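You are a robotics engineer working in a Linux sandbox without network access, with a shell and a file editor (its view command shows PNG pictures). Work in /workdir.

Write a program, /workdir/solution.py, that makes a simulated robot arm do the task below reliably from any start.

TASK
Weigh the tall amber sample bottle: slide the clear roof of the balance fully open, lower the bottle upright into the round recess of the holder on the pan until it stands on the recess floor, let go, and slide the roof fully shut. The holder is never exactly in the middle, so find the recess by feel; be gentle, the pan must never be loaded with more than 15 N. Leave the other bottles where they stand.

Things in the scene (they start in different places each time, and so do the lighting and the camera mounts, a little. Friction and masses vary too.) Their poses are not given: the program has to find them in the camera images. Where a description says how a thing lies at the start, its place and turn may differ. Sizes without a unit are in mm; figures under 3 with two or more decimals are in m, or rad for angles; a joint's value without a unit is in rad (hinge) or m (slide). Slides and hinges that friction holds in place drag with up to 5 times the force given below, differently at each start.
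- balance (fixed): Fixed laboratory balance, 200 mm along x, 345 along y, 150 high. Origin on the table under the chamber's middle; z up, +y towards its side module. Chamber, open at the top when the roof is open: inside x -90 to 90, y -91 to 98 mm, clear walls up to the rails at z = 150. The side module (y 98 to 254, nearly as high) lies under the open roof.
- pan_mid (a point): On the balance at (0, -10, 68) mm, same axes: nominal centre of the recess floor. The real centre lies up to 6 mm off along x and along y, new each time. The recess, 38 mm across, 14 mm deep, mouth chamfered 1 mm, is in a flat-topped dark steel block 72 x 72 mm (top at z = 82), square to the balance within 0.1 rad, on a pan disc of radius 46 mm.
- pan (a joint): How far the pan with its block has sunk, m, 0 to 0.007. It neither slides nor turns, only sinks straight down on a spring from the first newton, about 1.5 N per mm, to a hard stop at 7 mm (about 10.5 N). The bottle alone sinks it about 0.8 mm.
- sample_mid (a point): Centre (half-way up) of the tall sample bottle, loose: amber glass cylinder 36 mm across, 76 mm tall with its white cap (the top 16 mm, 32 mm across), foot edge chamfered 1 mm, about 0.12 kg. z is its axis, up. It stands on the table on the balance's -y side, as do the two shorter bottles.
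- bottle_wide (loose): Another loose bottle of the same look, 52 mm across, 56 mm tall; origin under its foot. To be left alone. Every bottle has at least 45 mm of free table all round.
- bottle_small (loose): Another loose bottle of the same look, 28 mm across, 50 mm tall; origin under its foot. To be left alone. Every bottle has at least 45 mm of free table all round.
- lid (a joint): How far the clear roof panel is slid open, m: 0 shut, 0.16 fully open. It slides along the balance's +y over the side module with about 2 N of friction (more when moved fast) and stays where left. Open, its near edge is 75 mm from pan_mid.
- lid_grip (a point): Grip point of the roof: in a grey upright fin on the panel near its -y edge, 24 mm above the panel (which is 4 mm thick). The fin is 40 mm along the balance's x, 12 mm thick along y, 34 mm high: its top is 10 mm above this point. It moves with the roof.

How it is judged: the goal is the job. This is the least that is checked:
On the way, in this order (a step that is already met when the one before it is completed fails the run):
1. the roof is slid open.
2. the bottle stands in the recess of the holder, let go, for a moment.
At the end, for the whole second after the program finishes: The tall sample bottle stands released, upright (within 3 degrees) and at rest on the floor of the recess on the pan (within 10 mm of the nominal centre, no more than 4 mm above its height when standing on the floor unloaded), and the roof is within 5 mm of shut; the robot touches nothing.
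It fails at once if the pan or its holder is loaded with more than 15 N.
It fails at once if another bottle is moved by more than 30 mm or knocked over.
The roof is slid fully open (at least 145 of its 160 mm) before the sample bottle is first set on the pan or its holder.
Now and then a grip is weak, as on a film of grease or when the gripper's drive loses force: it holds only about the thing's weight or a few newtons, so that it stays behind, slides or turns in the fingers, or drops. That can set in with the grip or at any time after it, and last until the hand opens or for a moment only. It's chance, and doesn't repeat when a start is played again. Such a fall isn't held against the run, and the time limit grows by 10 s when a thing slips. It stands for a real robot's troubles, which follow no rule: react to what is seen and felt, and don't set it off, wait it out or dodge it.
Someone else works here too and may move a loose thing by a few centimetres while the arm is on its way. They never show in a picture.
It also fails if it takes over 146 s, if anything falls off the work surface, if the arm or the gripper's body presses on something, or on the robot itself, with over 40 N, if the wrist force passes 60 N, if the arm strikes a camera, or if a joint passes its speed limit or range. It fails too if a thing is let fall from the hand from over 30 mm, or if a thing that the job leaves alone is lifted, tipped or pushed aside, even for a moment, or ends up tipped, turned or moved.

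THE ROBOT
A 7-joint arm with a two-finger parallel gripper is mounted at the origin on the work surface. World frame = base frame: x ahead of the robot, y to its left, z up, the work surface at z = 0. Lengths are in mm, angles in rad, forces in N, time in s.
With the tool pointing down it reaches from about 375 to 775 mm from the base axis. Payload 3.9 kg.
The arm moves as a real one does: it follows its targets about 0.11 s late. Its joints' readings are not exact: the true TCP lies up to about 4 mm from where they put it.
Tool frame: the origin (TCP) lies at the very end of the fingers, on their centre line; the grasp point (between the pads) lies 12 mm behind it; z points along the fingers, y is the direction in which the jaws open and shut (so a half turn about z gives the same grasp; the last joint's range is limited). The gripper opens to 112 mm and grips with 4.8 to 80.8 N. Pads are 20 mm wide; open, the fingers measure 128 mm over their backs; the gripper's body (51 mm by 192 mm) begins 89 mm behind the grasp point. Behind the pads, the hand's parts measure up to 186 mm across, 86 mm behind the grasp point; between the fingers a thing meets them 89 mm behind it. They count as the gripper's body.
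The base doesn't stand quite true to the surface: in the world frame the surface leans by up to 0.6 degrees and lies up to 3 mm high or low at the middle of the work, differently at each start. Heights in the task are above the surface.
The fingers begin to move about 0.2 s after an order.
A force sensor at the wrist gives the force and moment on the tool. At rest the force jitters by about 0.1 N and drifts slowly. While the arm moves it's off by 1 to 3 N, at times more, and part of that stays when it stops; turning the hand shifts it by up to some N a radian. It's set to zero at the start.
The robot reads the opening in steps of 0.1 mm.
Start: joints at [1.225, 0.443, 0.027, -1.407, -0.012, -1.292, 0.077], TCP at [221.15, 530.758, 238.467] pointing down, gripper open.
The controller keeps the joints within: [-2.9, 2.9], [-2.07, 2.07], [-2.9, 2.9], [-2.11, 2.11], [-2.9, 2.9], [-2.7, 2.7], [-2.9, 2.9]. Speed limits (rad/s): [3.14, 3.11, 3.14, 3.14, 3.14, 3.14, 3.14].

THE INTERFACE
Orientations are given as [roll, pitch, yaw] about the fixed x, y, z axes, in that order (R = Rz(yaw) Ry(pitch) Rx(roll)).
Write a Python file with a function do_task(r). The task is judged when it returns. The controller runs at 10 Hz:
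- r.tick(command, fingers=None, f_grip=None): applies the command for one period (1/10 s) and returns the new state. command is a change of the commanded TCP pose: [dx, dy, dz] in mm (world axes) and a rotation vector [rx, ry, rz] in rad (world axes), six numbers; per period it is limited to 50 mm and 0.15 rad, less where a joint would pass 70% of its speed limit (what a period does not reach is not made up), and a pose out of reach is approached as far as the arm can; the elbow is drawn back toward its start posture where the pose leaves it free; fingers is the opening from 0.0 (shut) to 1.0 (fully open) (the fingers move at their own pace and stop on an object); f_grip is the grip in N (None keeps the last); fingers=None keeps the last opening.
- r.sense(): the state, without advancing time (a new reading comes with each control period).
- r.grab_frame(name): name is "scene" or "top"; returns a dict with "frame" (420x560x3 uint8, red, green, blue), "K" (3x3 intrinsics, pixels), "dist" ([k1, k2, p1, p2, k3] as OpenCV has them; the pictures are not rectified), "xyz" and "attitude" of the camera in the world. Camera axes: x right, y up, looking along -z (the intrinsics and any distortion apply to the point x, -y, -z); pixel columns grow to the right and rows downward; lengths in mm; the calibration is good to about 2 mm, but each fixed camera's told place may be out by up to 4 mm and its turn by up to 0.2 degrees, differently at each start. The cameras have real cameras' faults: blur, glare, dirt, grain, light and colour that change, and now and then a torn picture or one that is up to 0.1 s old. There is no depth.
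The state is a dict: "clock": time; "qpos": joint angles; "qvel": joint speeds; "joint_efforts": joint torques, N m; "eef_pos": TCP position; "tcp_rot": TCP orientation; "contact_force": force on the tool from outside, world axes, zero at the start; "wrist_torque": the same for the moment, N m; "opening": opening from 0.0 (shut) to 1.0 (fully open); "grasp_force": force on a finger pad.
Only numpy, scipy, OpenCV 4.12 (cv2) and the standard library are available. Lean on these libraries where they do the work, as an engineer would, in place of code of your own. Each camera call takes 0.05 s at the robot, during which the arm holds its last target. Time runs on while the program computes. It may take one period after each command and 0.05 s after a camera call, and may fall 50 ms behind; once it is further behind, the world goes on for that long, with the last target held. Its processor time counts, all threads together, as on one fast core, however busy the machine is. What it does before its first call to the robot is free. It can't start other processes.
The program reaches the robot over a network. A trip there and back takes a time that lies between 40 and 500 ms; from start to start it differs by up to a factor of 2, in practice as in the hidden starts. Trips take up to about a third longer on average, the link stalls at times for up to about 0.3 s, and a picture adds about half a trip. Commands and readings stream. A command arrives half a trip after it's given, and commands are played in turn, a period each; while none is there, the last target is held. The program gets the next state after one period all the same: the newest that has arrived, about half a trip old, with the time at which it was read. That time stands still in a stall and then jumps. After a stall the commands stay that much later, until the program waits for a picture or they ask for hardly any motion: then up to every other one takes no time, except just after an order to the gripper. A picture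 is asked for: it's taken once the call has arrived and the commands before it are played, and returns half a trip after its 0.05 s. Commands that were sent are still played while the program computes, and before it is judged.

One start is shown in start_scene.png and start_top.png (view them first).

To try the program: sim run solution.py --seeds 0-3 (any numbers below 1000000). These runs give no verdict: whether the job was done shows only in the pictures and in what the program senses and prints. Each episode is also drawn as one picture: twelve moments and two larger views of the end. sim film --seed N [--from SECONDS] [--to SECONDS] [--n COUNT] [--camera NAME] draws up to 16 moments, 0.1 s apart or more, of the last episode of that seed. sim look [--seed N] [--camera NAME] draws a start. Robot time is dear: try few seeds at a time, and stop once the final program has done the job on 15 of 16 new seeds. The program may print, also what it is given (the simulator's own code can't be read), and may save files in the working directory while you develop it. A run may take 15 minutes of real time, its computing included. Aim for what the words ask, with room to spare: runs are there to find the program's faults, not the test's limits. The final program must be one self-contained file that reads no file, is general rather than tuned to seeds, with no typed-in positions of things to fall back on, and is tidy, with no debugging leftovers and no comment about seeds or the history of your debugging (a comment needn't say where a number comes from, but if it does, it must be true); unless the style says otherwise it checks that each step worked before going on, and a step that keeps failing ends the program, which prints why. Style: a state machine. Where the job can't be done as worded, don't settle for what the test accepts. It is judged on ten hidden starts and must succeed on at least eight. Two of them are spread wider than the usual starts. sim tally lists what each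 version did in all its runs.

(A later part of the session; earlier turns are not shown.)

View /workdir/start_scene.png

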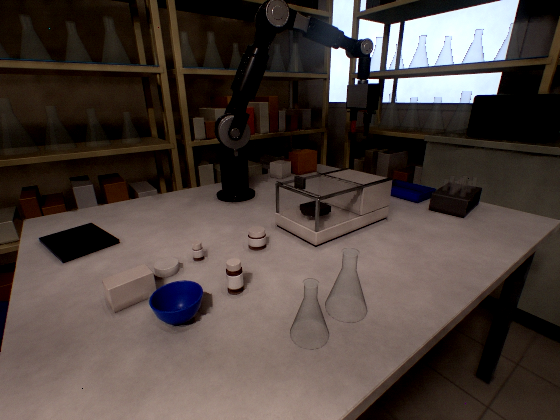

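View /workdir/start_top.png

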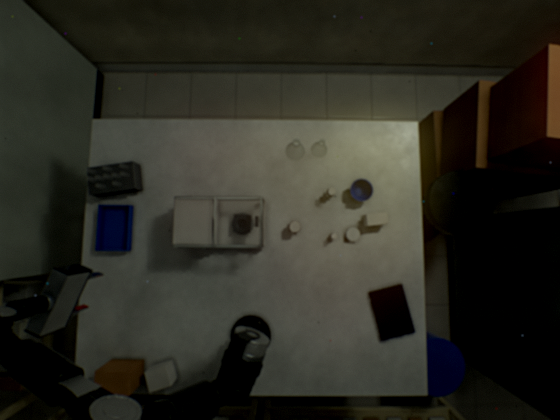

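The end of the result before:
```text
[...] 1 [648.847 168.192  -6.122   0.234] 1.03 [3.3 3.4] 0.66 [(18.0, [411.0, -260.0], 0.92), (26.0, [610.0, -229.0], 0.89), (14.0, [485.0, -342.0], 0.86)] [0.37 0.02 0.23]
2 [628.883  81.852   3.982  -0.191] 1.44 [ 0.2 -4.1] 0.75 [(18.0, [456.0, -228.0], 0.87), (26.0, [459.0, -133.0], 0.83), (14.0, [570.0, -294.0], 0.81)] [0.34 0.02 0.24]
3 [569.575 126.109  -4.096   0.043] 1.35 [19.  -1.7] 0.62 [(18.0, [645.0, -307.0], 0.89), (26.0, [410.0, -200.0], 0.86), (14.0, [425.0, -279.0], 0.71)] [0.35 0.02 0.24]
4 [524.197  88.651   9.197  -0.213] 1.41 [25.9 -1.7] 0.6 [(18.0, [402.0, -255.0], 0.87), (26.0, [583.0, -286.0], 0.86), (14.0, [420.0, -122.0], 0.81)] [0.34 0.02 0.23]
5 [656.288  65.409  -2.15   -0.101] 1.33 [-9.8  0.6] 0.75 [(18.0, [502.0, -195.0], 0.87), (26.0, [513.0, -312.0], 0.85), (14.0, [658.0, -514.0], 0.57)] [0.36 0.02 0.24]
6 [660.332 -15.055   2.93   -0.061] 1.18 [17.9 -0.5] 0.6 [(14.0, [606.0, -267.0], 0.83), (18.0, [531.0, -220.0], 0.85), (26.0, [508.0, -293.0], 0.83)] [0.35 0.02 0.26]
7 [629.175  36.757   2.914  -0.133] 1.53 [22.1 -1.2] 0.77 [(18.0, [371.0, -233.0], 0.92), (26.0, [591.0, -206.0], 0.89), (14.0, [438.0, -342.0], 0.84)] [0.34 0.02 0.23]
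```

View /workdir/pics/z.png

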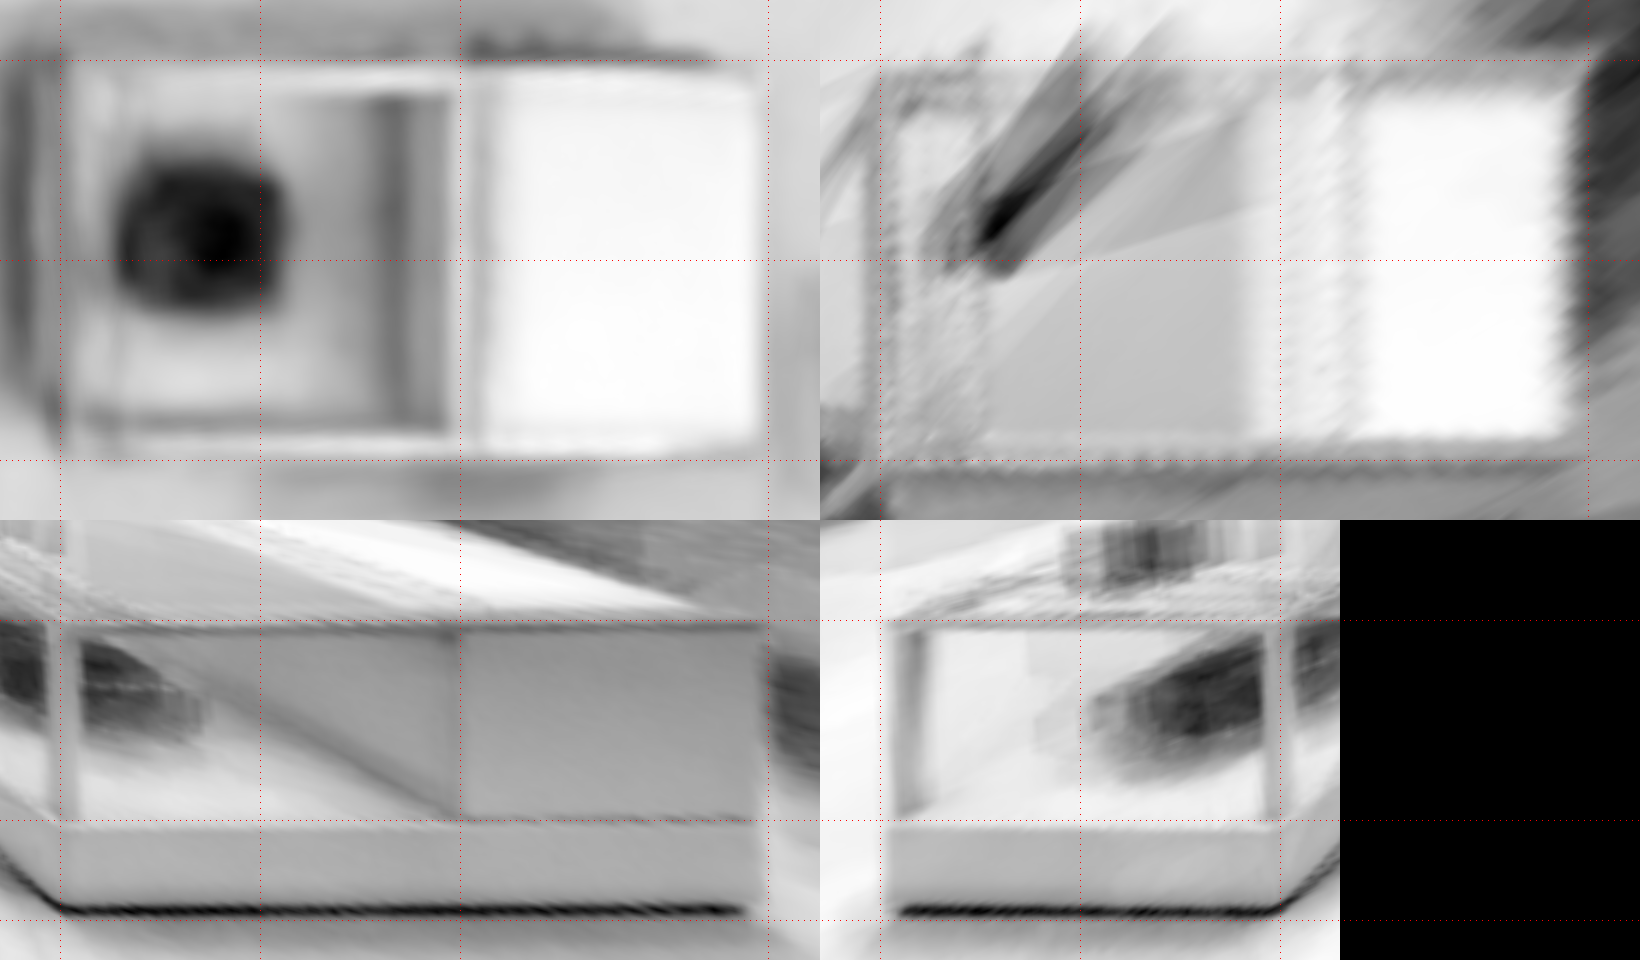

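```bash
cd /workdir; cat > e1.py <<'E'
import pickle
class A:
    def __init__(s,r):
        s.r=r; s.s=r.sense(); s.p=np.array(s.s['eef_pos']); s.R=Rotation.from_euler('xyz',s.s['tcp_rot']); s.log=[]; s.tag=''; s.fr=[]
    def step(s,p=None,R=None,**k):
        p=s.p if p is None else p; R=s.R if R is None else R
        s.s=s.r.tick([*(p-s.p),*(R*s.R.inv()).as_rotvec()],**k); s.p=np.array(p); s.R=R; s.log.append((s.tag,s.p.copy(),s.s))
    def wait(s,n,**k):
        for _ in range(n): s.step(**k)
    def move(s,p,yaw=None,v=250,**k):
        R0=s.R;p0=s.p.copy(); w=np.zeros(3) if yaw is None else (Rotation.from_euler('xyz',[np.pi,0,yaw])*R0.inv()).as_rotvec()
        d=np.linalg.norm(p-p0); n=int(np.ceil(10*max(1.57*d/v,1.57*np.linalg.norm(w)/1.2,np.sqrt(d/150),.1)))
        for i in range(1,n+1):
            u=(1-np.cos(np.pi*i/n))/2; s.step(p0+(p-p0)*u,Rotation.from_rotvec(w*u)*R0,**k)
    def F(s,n=3): return np.mean([l[2]['contact_force'] for l in s.log[-n:]],0)
    def look(s,c,n=1):
        f=[s.r.grab_frame(c) for _ in range(n)]; s.fr.append((s.tag,c,f,s.p.copy())); return View(f)
def do_task(r):
    a=A(r)
    try: run(a)
    finally: pickle.dump((a.log,a.fr),open('data/e1.pkl','wb'))
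def run(a):
    S,T=a.look('scene',2),a.look('top',2); b,_=find_balance(S,T); f,_=find_fin(S,b,np.arange(-10,170,3.))
    print(b,f); z=b[2]; b0=b.copy(); b0[2]=0
    fin=place(b0,FIN_SHUT+[0,f[0],0])[0]; ey=heading(b[3]+np.pi/2); fin[2]=168
    a.tag='tofin'; a.move(fin+60*UP,b[3],fingers=.45); a.wait(10); a.tag='down'; a.move(fin,v=80); a.wait(12)
    a.tag='grip'; a.wait(20,fingers=0,f_grip=15); a.look('scene')
    a.tag='slide'; a.move(fin+ey*(140-f[0]),v=60); a.wait(10); F0=a.F(); a.tag='end'
    for i in range(90):
        a.step(a.p+ey*.4)
        if (a.F(1)-F0)@ey<-8: break
    a.wait(10); a.tag='back'; a.move(a.p-ey*2); a.wait(10)
    a.tag='rel'; a.wait(12,fingers=.45); a.move(a.p+70*UP)
    S=a.look('scene'); print(find_fin(S,b,np.arange(-10,170,3.))); bt=BottleFinder(S).find_all(table_spots(b))[SAMPLE][0]; bt[2]=0; print(bt)
    a.tag='tob'; yaw=b[3]-np.pi/2; a.move(bt+235*UP,yaw,fingers=.7); a.move(bt+110*UP); a.wait(5); a.look('scene'); a.look('top'); a.move(bt+38*UP,v=100); a.wait(10)
    a.tag='gripb'; a.wait(20,fingers=0,f_grip=40); a.look('scene'); a.tag='lift'; a.move(bt+60*UP); a.wait(12); a.look('scene'); a.move(bt+250*UP)
    c=place(b0,PAN_MID)[0]; c[2]=0; a.tag='carry'; a.move(c+250*UP); a.move(c+135*UP); a.wait(12); a.look('scene',2)
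    for k,d in enumerate([(9,0),(0,9),(-9,0),(0,-9)]):
        a.tag=f'tap{k}'; a.move(np.r_[c[:2]+d,a.p[2]]); a.wait(12); F0=a.F()
        while a.p[2]>110:
            a.step(a.p-.3*UP)
            if (a.F(2)-F0)[2]>2: break
        a.wait(14); a.look('scene'); a.move(a.p+6*UP)
E
cat p_head.py p_vis.py e1.py > x.py; sim run x.py --seeds 2; cat > pl.py <<'E'
import pickle,numpy as np,sys
np.set_printoptions(suppress=True,linewidth=220,precision=2,floatmode='fixed',sign=' ')
log,fr=pickle.load(open(sys.argv[1],'rb'))[:2]
for i,(t,p,s) in enumerate(log):
    if any(t.startswith(x) for x in sys.argv[3:]) and i%int(sys.argv[2])==0: print(i,t,'%.2f'%s['clock'],p,s['eef_pos']-p,s['contact_force'],np.round(s['wrist_torque']*1000).astype(int),'%.1f %.1f'%(s['opening']*112,s['grasp_force']))
E
python3 pl.py data/e1.pkl 2 tofin down grip slide end back rel
```

```text
seed 2: ran (80.12 s, 0.71 s of it while the program computed)
  peaks (forces smoothed over 0.04 s; joint_speed as a share of its limit): {'wrist_N': 24.32, 'joint_speed': 0.19}; upsets: ['sample was moved 19 mm at 34.8 s']
  printed:
    [ 6.29119731e+02  8.16846635e+01  4.14795677e+00 -1.90800224e-01] [ 0.10864258 -4.42553711]
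    (array([150.77461243,  -2.21873474]), np.float64(0.5951085847516776))
    [ 455.93865741 -227.67586311    0.        ]
seed 2 drawn, picture: /workdir/pics/film_9_2.png
1 run
0 tofin 3.35 [ 221.52  529.72  237.81] [-0.56  0.75  0.04] [ 0.06 -0.09  0.07] [16 -3 11] 112.1 0.0
2 tofin 3.55 [ 226.13  523.65  237.69] [-5.21  6.82  0.14] [ 0.06 -0.08  0.06] [-3  7  3] 112.1 0.0
4 tofin 3.74 [ 235.24  511.65  237.47] [-14.26  18.75   0.35] [ 0.10 -0.07  0.01] [ 6  2  1] 112.1 0.0
6 tofin 3.94 [ 248.64  494.01  237.13] [-27.69  36.48   0.94] [ 0.43  0.38  0.17] [ 20 -10   4] 111.5 0.0
8 tofin 4.15 [ 266.02  471.14  236.70] [-40.60  52.79   1.73] [-0.83  0.22  0.22] [ 20  16 -17] 89.3 0.0
10 tofin 4.32 [ 286.96  443.57  236.18] [-53.17  70.10   2.02] [ 0.09  0.18  0.24] [ 27   6  13] 68.5 0.0
12 tofin 4.55 [ 310.98  411.95  235.58] [-61.09  80.95   2.25] [-0.36  0.33 -0.19] [  9  11   8] 50.7 0.0
14 tofin 4.75 [ 337.51  377.02  234.92] [-69.89  92.70   2.49] [ 0.27 -0.23  0.20] [-1 18 -2] 50.3 0.0
16 tofin 4.95 [ 365.94  339.60  234.21] [-77.14 102.31   2.70] [-0.45 -0.34 -0.63] [17 -3 -9] 50.3 0.0
18 tofin 5.15 [ 395.59  300.57  233.47] [-82.60 109.55   2.85] [-1.15 -1.25 -0.51] [  4   9 -13] 50.3 0.0
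20 tofin 5.35 [ 425.77  260.84  232.72] [-86.17 114.22   2.92] [-0.50 -0.28 -0.72] [  7   4 -16] 50.3 0.0
22 tofin 5.55 [ 455.77  221.35  231.98] [-87.76 116.19   2.98] [-1.65 -0.33  0.22] [ 21  -3 -16] 50.3 0.0
24 tofin 5.75 [ 484.89  183.01  231.25] [-87.55 115.30   4.19] [-0.04 -1.13 -0.01] [ 16 -19 -26] 50.3 0.0
26 tofin 5.92 [ 512.45  146.73  230.57] [-92.00 116.99   5.06] [-1.59 -2.62  0.18] [-15  20 -23] 50.3 0.0
28 tofin 6.15 [ 537.80  113.36  229.93] [-80.94 105.39   5.07] [-1.15  0.21 -0.30] [ 18 -46 -16] 50.3 0.0
30 tofin 6.34 [ 560.35   83.68  229.37] [-75.69  98.34   5.01] [-1.51  0.22 -0.23] [  2  -1 -28] 50.3 0.0
32 tofin 6.53 [ 579.57   58.38  228.89] [-68.59  88.77   4.93] [ 0.41 -1.85 -0.13] [-26  -4 -17] 50.3 0.0
34 tofin 6.75 [ 595.00   38.06  228.51] [-56.58  71.84   4.95] [-0.40 -0.54 -0.09] [ 11  -6 -28] 50.3 0.0
36 tofin 6.94 [ 606.29   23.20  228.23] [-46.37  55.19   5.32] [-1.18 -1.15  0.74] [-20  -4 -25] 50.3 0.0
38 tofin 7.15 [ 613.17   14.14  228.06] [-33.60  38.33   5.08] [-0.94 -1.58  0.74] [-22  20 -43] 50.3 0.0
40 tofin 7.35 [ 615.49   11.10  228.00] [-20.09  25.73   2.58] [-2.83 -0.83 -0.25] [  9 -34 -37] 50.3 0.0
42 tofin 7.54 [ 615.49   11.10  228.00] [-9.15 12.49  0.95] [-2.10 -1.14  0.04] [  5 -30 -31] 50.3 0.0
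44 tofin 7.75 [ 615.49   11.10  228.00] [-2.04  3.22  0.61] [-2.10 -1.26 -0.54] [ -4 -18 -27] 50.3 0.0
46 tofin 7.94 [ 615.49   11.10  228.00] [ 0.15  0.39  0.11] [-2.40 -1.29 -0.11] [  6 -15 -28] 50.3 0.0
48 tofin 8.13 [ 615.49   11.10  228.00] [ 1.22  0.69 -0.99] [-2.29 -1.01  0.24] [ 19 -28 -34] 50.3 0.0
50 tofin 8.34 [ 615.49   11.10  228.00] [ 0.66  0.53 -1.03] [-2.33 -1.02  0.04] [ 25 -23 -37] 50.3 0.0
52 down 8.51 [ 615.49   11.10  223.98] [-0.18  0.33  4.24] [-2.16 -1.25 -0.08] [ 11 -16 -21] 50.3 0.0
54 down 8.74 [ 615.49   11.10  213.00] [-0.19  0.29 15.67] [-2.02 -1.14 -0.24] [  8  -6 -16] 50.3 0.0
56 down 8.93 [ 615.49   11.10  198.00] [  0.03   0.30  30.62] [-2.18 -1.19 -0.06] [ 20 -10 -37] 50.3 0.0
58 down 9.15 [ 615.49   11.10  183.00] [  0.27   0.27  41.38] [-1.89 -1.66 -0.09] [ 12 -10 -19] 50.3 0.0
60 down 9.31 [ 615.49   11.10  172.02] [  0.50   0.30  46.05] [-2.02 -1.18  0.22] [ 15   0 -28] 50.3 0.0
62 down 9.55 [ 615.49   11.10  168.00] [  0.54   0.34  32.51] [-1.73 -1.20 -0.42] [ 15  -7 -33] 50.3 0.0
64 down 9.75 [ 615.49   11.10  168.00] [  0.17   0.27  15.50] [-1.82 -1.52 -0.36] [ 24  -3 -31] 50.3 0.0
66 down 9.95 [ 615.49   11.10  168.00] [ 0.10  0.26  4.41] [-2.34 -1.38 -0.36] [ 21 -10 -29] 50.3 0.0
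68 down 10.15 [ 615.49   11.10  168.00] [ 0.13  0.28  0.59] [-2.22 -1.16 -0.21] [  3   0 -20] 50.3 0.0
70 down 10.35 [ 615.49   11.10  168.00] [ 0.09  0.24 -0.36] [-2.24 -1.17 -0.13] [ 14   0 -31] 50.3 0.0
72 down 10.55 [ 615.49   11.10  168.00] [-0.10  0.22 -1.22] [-2.17 -1.06 -0.13] [ 24 -17 -35] 50.3 0.0
74 down 10.73 [ 615.49   11.10  168.00] [-0.22  0.23 -1.90] [-2.18 -1.05 -0.02] [ 16 -23 -44] 50.3 0.0
76 grip 10.93 [ 615.49   11.10  168.00] [-0.04  0.24 -0.90] [-2.24 -1.28  0.05] [ 26 -17 -21] 50.3 0.0
78 grip 11.13 [ 615.49   11.10  168.00] [ 0.16  0.27  0.35] [-2.15 -1.22 -0.02] [ 29  -9 -29] 50.3 0.0
80 grip 11.32 [ 615.49   11.10  168.00] [ 0.21  0.26  0.61] [-2.17 -1.16  0.06] [ 15 -19 -13] 50.3 0.0
82 grip 11.54 [ 615.49   11.10  168.00] [ 0.23  0.27  0.66] [-2.15 -1.25  0.05] [ 28 -10 -33] 42.7 0.0
84 grip 11.72 [ 615.49   11.10  168.00] [ 0.20  0.29  0.64] [-2.11 -1.25  0.06] [ 19  -9 -27] 21.4 0.0
86 grip 11.95 [ 615.49   11.10  168.00] [ 0.47  1.82  0.61] [-0.84  3.39 -0.04] [1071 -285 -199] 12.0 15.0
88 grip 12.12 [ 615.49   11.10  168.00] [ 0.47  1.84  0.63] [-0.52  3.94 -0.13] [1216 -344 -224] 12.0 15.0
90 grip 12.35 [ 615.49   11.10  168.00] [ 0.44  1.85  0.59] [-0.49  3.93 -0.12] [1195 -315 -211] 12.0 15.0
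92 grip 12.54 [ 615.49   11.10  168.00] [ 0.50  1.82  0.64] [-0.73  3.99  0.00] [1182 -300 -216] 12.0 15.0
94 grip 12.75 [ 615.49   11.10  168.00] [ 0.45  1.84  0.60] [-0.79  3.99 -0.07] [1195 -275 -219] 12.0 15.0
96 slide 13.70 [ 615.68   12.09  168.00] [ 0.24  0.85  0.58] [-0.61  3.91 -0.18] [1222 -337 -228] 12.0 15.0
98 slide 13.93 [ 616.24   15.02  168.00] [-0.29 -2.08  0.59] [-0.46  4.06 -0.18] [1209 -336 -200] 12.0 15.0
100 slide 14.12 [ 617.17   19.82  168.00] [-1.24 -6.91  0.58] [-0.51  3.90 -0.18] [1191 -331 -212] 12.0 15.0
102 slide 14.32 [ 618.43   26.34  168.00] [ -2.46 -13.44   0.59] [-5.56  1.82  1.47] [ 764  792 -191] 12.0 15.0
104 slide 14.51 [ 619.99   34.40  168.00] [ -4.01 -21.49   0.59] [-7.78 -0.62  1.82] [ 303 1291 -147] 12.0 14.9
106 slide 14.72 [ 621.80   43.77  168.00] [ -5.80 -30.90   0.59] [-6.13 -5.56 -1.55] [-713  949  -80] 12.0 14.9
108 slide 14.92 [ 623.80   54.17  168.00] [ -7.20 -37.96   0.77] [  1.49  -8.81 -15.65] [-1369  -866   -63] 12.0 14.9
110 slide 15.12 [ 625.96   65.31  168.00] [ -7.66 -40.85   0.85] [ -0.70  -8.05 -17.86] [-1327  -381   -93] 12.0 14.9
112 slide 15.31 [ 628.19   76.86  168.00] [ -8.02 -43.34   0.91] [ -0.29  -8.35 -17.88] [-1353  -393  -109] 12.0 14.9
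114 slide 15.52 [ 630.44   88.50  168.00] [ -8.07 -44.26   0.97] [ -0.49  -8.47 -17.60] [-1355  -353  -114] 12.0 14.9
116 slide 15.71 [ 632.63   99.88  168.00] [ -8.12 -45.10   1.06] [ -0.34  -8.27 -16.93] [-1344  -319  -104] 12.0 14.9
118 slide 15.92 [ 634.72  110.69  168.00] [ -7.76 -43.99   1.13] [ -0.70  -7.33 -16.55] [-1332  -258  -129] 12.0 14.9
120 slide 16.12 [ 636.64  120.61  168.00] [ -7.35 -42.56   1.18] [ -1.50  -7.89 -16.27] [-1313  -195  -126] 12.0 14.9
122 slide 16.32 [ 638.33  129.36  168.00] [ -6.65 -39.80   1.29] [ -1.00  -8.01 -15.06] [-1294  -131  -119] 12.0 14.9
124 slide 16.50 [ 639.74  136.67  168.00] [ -6.15 -37.68   1.33] [ -1.28  -8.42 -15.06] [-1294  -103  -123] 12.0 14.9
126 slide 16.73 [ 640.84  142.35  168.00] [ -4.96 -32.18   1.40] [ -2.31  -8.44 -14.72] [-1265   -41  -139] 12.0 14.9
128 slide 16.79 [ 641.59  146.23  168.00] [ -5.06 -33.01   1.46] [ -2.16  -8.26 -14.45] [-1272   -41  -130] 12.0 14.9
130 slide 17.12 [ 641.97  148.20  168.00] [ -2.81 -22.04   1.54] [ -2.38  -7.38 -14.11] [-1253    20  -137] 12.0 14.9
132 slide 17.31 [ 642.02  148.45  168.00] [ -2.05 -18.35   1.52] [ -2.12  -7.74 -13.82] [-1238    17  -123] 12.0 14.9
134 slide 17.52 [ 642.02  148.45  168.00] [ -1.11 -13.73   1.57] [ -2.40  -7.44 -13.49] [-1205    40  -155] 12.0 14.9
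136 slide 17.73 [ 642.02  148.45  168.00] [ -0.59 -11.24   1.59] [ -2.36  -7.64 -13.39] [-1206    50  -145] 12.0 14.9
138 slide 17.91 [ 642.02  148.45  168.00] [ -0.43 -10.57   1.57] [ -2.42  -7.49 -13.19] [-1197    55  -154] 12.0 14.9
140 slide 18.11 [ 642.02  148.45  168.00] [ -0.44 -10.53   1.56] [ -2.30  -7.46 -13.35] [-1203    33  -148] 12.0 14.9
142 end 18.32 [ 642.09  148.84  168.00] [ -0.51 -10.92   1.56] [ -2.19  -7.51 -13.17] [-1205    12  -140] 12.0 14.9
144 end 18.51 [ 642.24  149.63  168.00] [ -0.64 -11.65   1.60] [ -2.09  -7.46 -13.29] [-1206   -11  -158] 12.0 14.9
146 end 18.70 [ 642.39  150.41  168.00] [ -0.78 -12.35   1.58] [ -2.07  -7.62 -13.11] [-1205   -15  -142] 12.0 14.9
148 end 18.92 [ 642.55  151.20  168.00] [ -0.90 -13.02   1.61] [ -2.83  -7.36 -15.01] [-1178   177  -134] 12.0 14.9
150 end 18.97 [ 642.70  151.99  168.00] [ -1.04 -13.73   1.61] [ -2.39  -7.34 -13.29] [-1205    77  -134] 12.0 14.9
152 end 19.32 [ 642.85  152.77  168.00] [ -0.92 -13.07   1.60] [ -2.55  -7.31 -13.19] [-1193    71  -129] 12.0 14.9
154 end 19.51 [ 643.00  153.56  168.00] [ -0.96 -13.49   1.60] [ -2.43  -7.41 -13.48] [-1195    91  -120] 12.0 14.9
156 end 19.72 [ 643.15  154.34  168.00] [ -0.91 -13.20   1.62] [ -2.45  -7.63 -13.16] [-1200    71  -150] 12.0 14.9
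158 end 19.91 [ 643.31  155.13  168.00] [ -0.91 -13.29   1.61] [ -2.62  -7.47 -13.36] [-1207    70  -131] 12.0 14.9
160 end 20.09 [ 643.46  155.91  168.00] [ -0.91 -13.30   1.63] [ -2.56  -7.38 -13.23] [-1192    76  -153] 12.0 14.9
162 end 20.32 [ 643.61  156.70  168.00] [ -0.92 -13.21   1.60] [ -2.50  -7.55 -13.16] [-1209    91  -152] 12.0 14.9
164 end 20.52 [ 643.76  157.48  168.00] [ -0.89 -13.23   1.63] [ -2.67  -7.52 -13.29] [-1191    88  -151] 12.0 14.9
166 end 20.72 [ 643.91  158.27  168.00] [ -0.85 -13.23   1.63] [ -2.43  -7.37 -13.26] [-1201    95  -145] 12.0 14.9
168 end 20.93 [ 644.06  159.05  168.00] [ -0.83 -13.26   1.65] [ -2.61  -7.43 -12.99] [-1197    95  -149] 12.0 14.9
170 end 21.12 [ 644.22  159.84  168.00] [ -0.86 -13.23   1.64] [ -2.62  -7.43 -13.00] [-1196    99  -150] 12.0 14.9
172 end 21.31 [ 644.37  160.63  168.00] [ -0.85 -13.24   1.64] [ -2.66  -7.21 -13.05] [-1195   103  -143] 12.0 14.9
174 end 21.52 [ 644.52  161.41  168.00] [ -0.82 -13.25   1.67] [ -2.59  -7.37 -13.04] [-1193   105  -146] 12.0 14.9
176 end 21.72 [ 644.67  162.20  168.00] [ -0.83 -13.25   1.67] [ -2.75  -7.62 -12.60] [-1191    98  -141] 12.0 14.9
178 end 21.93 [ 644.82  162.98  168.00] [ -0.81 -13.22   1.69] [ -2.56  -7.53 -12.81] [-1200   118  -149] 12.0 14.9
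180 end 22.12 [ 644.97  163.77  168.00] [ -0.80 -13.23   1.65] [ -2.55  -7.60 -12.72] [-1198   112  -149] 12.0 14.9
182 end 22.32 [ 645.13  164.55  168.00] [ -0.78 -13.26   1.67] [ -2.57  -7.47 -12.75] [-1200   111  -134] 12.0 14.9
184 end 22.51 [ 645.28  165.34  168.00] [ -0.80 -13.31   1.66] [ -2.68  -7.62 -12.72] [-1194   127  -146] 12.0 14.9
186 end 22.70 [ 645.43  166.12  168.00] [ -0.80 -13.33   1.68] [ -2.71  -7.64 -12.63] [-1179   124  -151] 12.0 14.9
188 end 22.91 [ 645.58  166.91  168.00] [ -0.80 -13.26   1.67] [ -2.85  -7.69 -12.68] [-1189   131  -139] 12.0 14.9
190 end 23.12 [ 645.73  167.69  168.00] [ -0.76 -13.24   1.69] [ -2.88  -7.66 -12.51] [-1190   129  -122] 12.0 14.9
192 end 23.31 [ 645.88  168.48  168.00] [ -0.77 -13.31   1.69] [ -2.79  -7.49 -12.39] [-1188   140  -143] 12.0 14.9
194 end 23.50 [ 646.04  169.27  168.00] [ -0.74 -13.34   1.71] [ -3.01  -7.57 -12.21] [-1191   147  -140] 12.0 14.9
196 end 23.72 [ 646.19  170.05  168.00] [ -0.73 -13.27   1.70] [ -2.96  -7.50 -12.25] [-1182   149  -158] 12.0 14.9
198 end 23.93 [ 646.34  170.84  168.00] [ -0.72 -13.24   1.71] [ -3.07  -7.65 -12.30] [-1208   143  -153] 12.0 14.9
200 end 24.12 [ 646.49  171.62  168.00] [ -0.71 -13.24   1.73] [ -2.67  -7.36 -12.13] [-1192   161  -139] 12.0 14.9
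202 end 24.31 [ 646.64  172.41  168.00] [ -0.73 -13.31   1.71] [ -2.87  -7.56 -12.40] [-1197   146  -141] 12.0 14.9
204 end 24.52 [ 646.79  173.19  168.00] [ -0.70 -13.27   1.71] [ -2.90  -7.52 -12.20] [-1199   155  -136] 12.0 14.9
206 end 24.72 [ 646.95  173.98  168.00] [ -0.70 -13.25   1.73] [ -2.86  -7.66 -12.31] [-1188   168  -143] 12.0 14.9
208 end 24.93 [ 647.10  174.76  168.00] [ -0.85 -14.04   1.70] [ -3.37  -9.36 -11.85] [-1573   275  -138] 12.0 15.0
210 end 25.12 [ 647.25  175.55  168.00] [ -1.01 -14.84   1.71] [ -3.85 -10.71 -11.66] [-1850   381  -123] 12.0 15.0
212 end 25.32 [ 647.40  176.34  168.00] [ -1.15 -15.61   1.75] [ -4.45 -12.22 -11.50] [-2141   512  -121] 12.0 15.0
214 end 25.52 [ 647.55  177.12  168.00] [ -1.29 -16.41   1.74] [ -5.01 -13.61 -11.22] [-2405   609  -108] 12.0 15.0
216 end 25.72 [ 647.70  177.91  168.00] [ -1.45 -17.21   1.74] [ -5.47 -15.07 -10.79] [-2715   705   -98] 12.0 15.0
218 end 25.93 [ 647.70  177.91  168.00] [ -1.45 -17.17   1.75] [ -5.91 -16.50 -10.55] [-3007   832   -95] 12.0 15.0
220 end 26.12 [ 647.70  177.91  168.00] [ -1.45 -17.18   1.74] [ -6.56 -17.99 -10.42] [-3310   915   -84] 12.0 15.0
222 end 26.32 [ 647.70  177.91  168.00] [ -1.47 -17.16   1.73] [ -7.18 -19.25 -10.04] [-3595  1039   -80] 12.0 15.0
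224 end 26.52 [ 647.70  177.91  168.00] [ -1.46 -17.17   1.72] [ -7.18 -19.44 -10.09] [-3619  1053   -75] 12.0 15.0
226 end 26.73 [ 647.70  177.91  168.00] [ -1.45 -17.21   1.76] [ -7.31 -19.51 -10.08] [-3612  1036   -82] 12.0 15.0
228 back 26.89 [ 647.33  175.94  168.00] [ -1.09 -15.20   1.71] [ -7.18 -19.45  -9.95] [-3619  1052   -93] 12.0 15.0
230 back 27.12 [ 647.33  175.94  168.00] [ -1.04 -15.23   1.76] [ -7.24 -19.49 -10.02] [-3621  1043   -67] 12.0 15.0
232 back 27.32 [ 647.33  175.94  168.00] [ -1.09 -15.22   1.72] [ -7.30 -19.54  -9.99] [-3622  1035   -69] 12.0 15.0
234 back 27.52 [ 647.33  175.94  168.00] [ -1.10 -15.21   1.73] [ -7.18 -19.45 -10.07] [-3619  1047   -77] 12.0 15.0
236 back 27.69 [ 647.33  175.94  168.00] [ -1.06 -15.22   1.74] [ -7.26 -19.46 -10.01] [-3625  1040   -89] 12.0 15.0
238 back 27.92 [ 647.33  175.94  168.00] [ -1.05 -15.22   1.76] [ -7.29 -19.47 -10.01] [-3622  1043   -88] 12.0 15.0
240 rel 28.12 [ 647.33  175.94  168.00] [ -1.09 -15.18   1.73] [ -7.23 -19.49 -10.10] [-3614  1044   -82] 12.0 15.0
242 rel 28.32 [ 647.33  175.94  168.00] [ -1.08 -15.21   1.73] [ -7.23 -19.49 -10.00] [-3619  1051   -87] 12.0 15.0
244 rel 28.51 [ 647.33  175.94  168.00] [ -1.11 -15.21   1.70] [ -7.20 -19.55 -10.11] [-3619  1045   -78] 12.0 15.0
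246 rel 28.69 [ 647.33  175.94  168.00] [ -0.19 -12.98   2.05] [-1.36 -1.44 -0.04] [ -9 -31 -27] 17.1 0.1
248 rel 28.92 [ 647.33  175.94  168.00] [ 0.61 -4.19  3.56] [-2.35 -0.79 -0.13] [ 32 -12 -22] 44.2 0.0
250 rel 29.12 [ 647.33  175.94  168.00] [ 0.28 -0.84  1.93] [-2.16 -1.32 -0.22] [ 25  -8 -19] 50.3 0.0
252 rel 29.32 [ 647.33  175.94  181.18] [  0.17  -0.06 -12.34] [-2.30 -1.36 -0.10] [ 10 -17 -24] 50.3 0.0
254 rel 29.52 [ 647.33  175.94  210.79] [  0.20   0.22 -42.11] [-2.40 -1.28  0.10] [  5  -8 -34] 50.3 0.0
256 rel 29.72 [ 647.33  175.94  234.53] [  0.56   0.48 -65.55] [-2.71 -1.10  0.04] [ -3  18 -45] 50.3 0.0
324 gripb 39.12 [ 455.94 -227.68   38.00] [-0.18  0.51 -0.41] [-3.47  1.35  0.02] [ -9 -33   8] 78.5 0.0
326 gripb 39.31 [ 455.94 -227.68   38.00] [-0.45  0.54 -0.87] [-3.69  1.37  0.05] [-14 -32  -2] 78.5 0.0
328 gripb 39.50 [ 455.94 -227.68   38.00] [-0.66  0.55 -1.28] [-3.72  1.22 -0.03] [ -4 -23   0] 78.5 0.0
330 gripb 39.72 [ 455.94 -227.68   38.00] [-0.07  0.34 -0.02] [-3.68  1.15 -0.07] [ 12 -16   4] 78.5 0.0
332 gripb 39.90 [ 455.94 -227.68   38.00] [ 0.17  0.29  0.52] [-3.83  1.38 -0.09] [ -1 -35   1] 74.2 0.0
334 gripb 40.09 [ 455.94 -227.68   38.00] [ 0.18  0.27  0.61] [-4.08  1.42  0.01] [ -22 -103   13] 51.5 0.5
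336 gripb 40.31 [ 455.94 -227.68   38.00] [ 0.38  0.19  0.74] [-3.29  1.20  0.50] [ -29 -107    9] 34.9 40.0
338 gripb 40.52 [ 455.94 -227.68   38.00] [ 0.26  0.25  0.73] [-3.21  1.06  1.05] [ -38 -112   -2] 34.9 40.0
340 gripb 40.70 [ 455.94 -227.68   38.00] [ 0.20  0.27  0.72] [-3.27  1.11  1.50] [ -55 -138  -10] 34.9 40.0
342 gripb 40.92 [ 455.94 -227.68   38.00] [ 0.24  0.27  0.72] [-3.69  1.52  2.45] [ 37  17   8] 34.9 40.0
```

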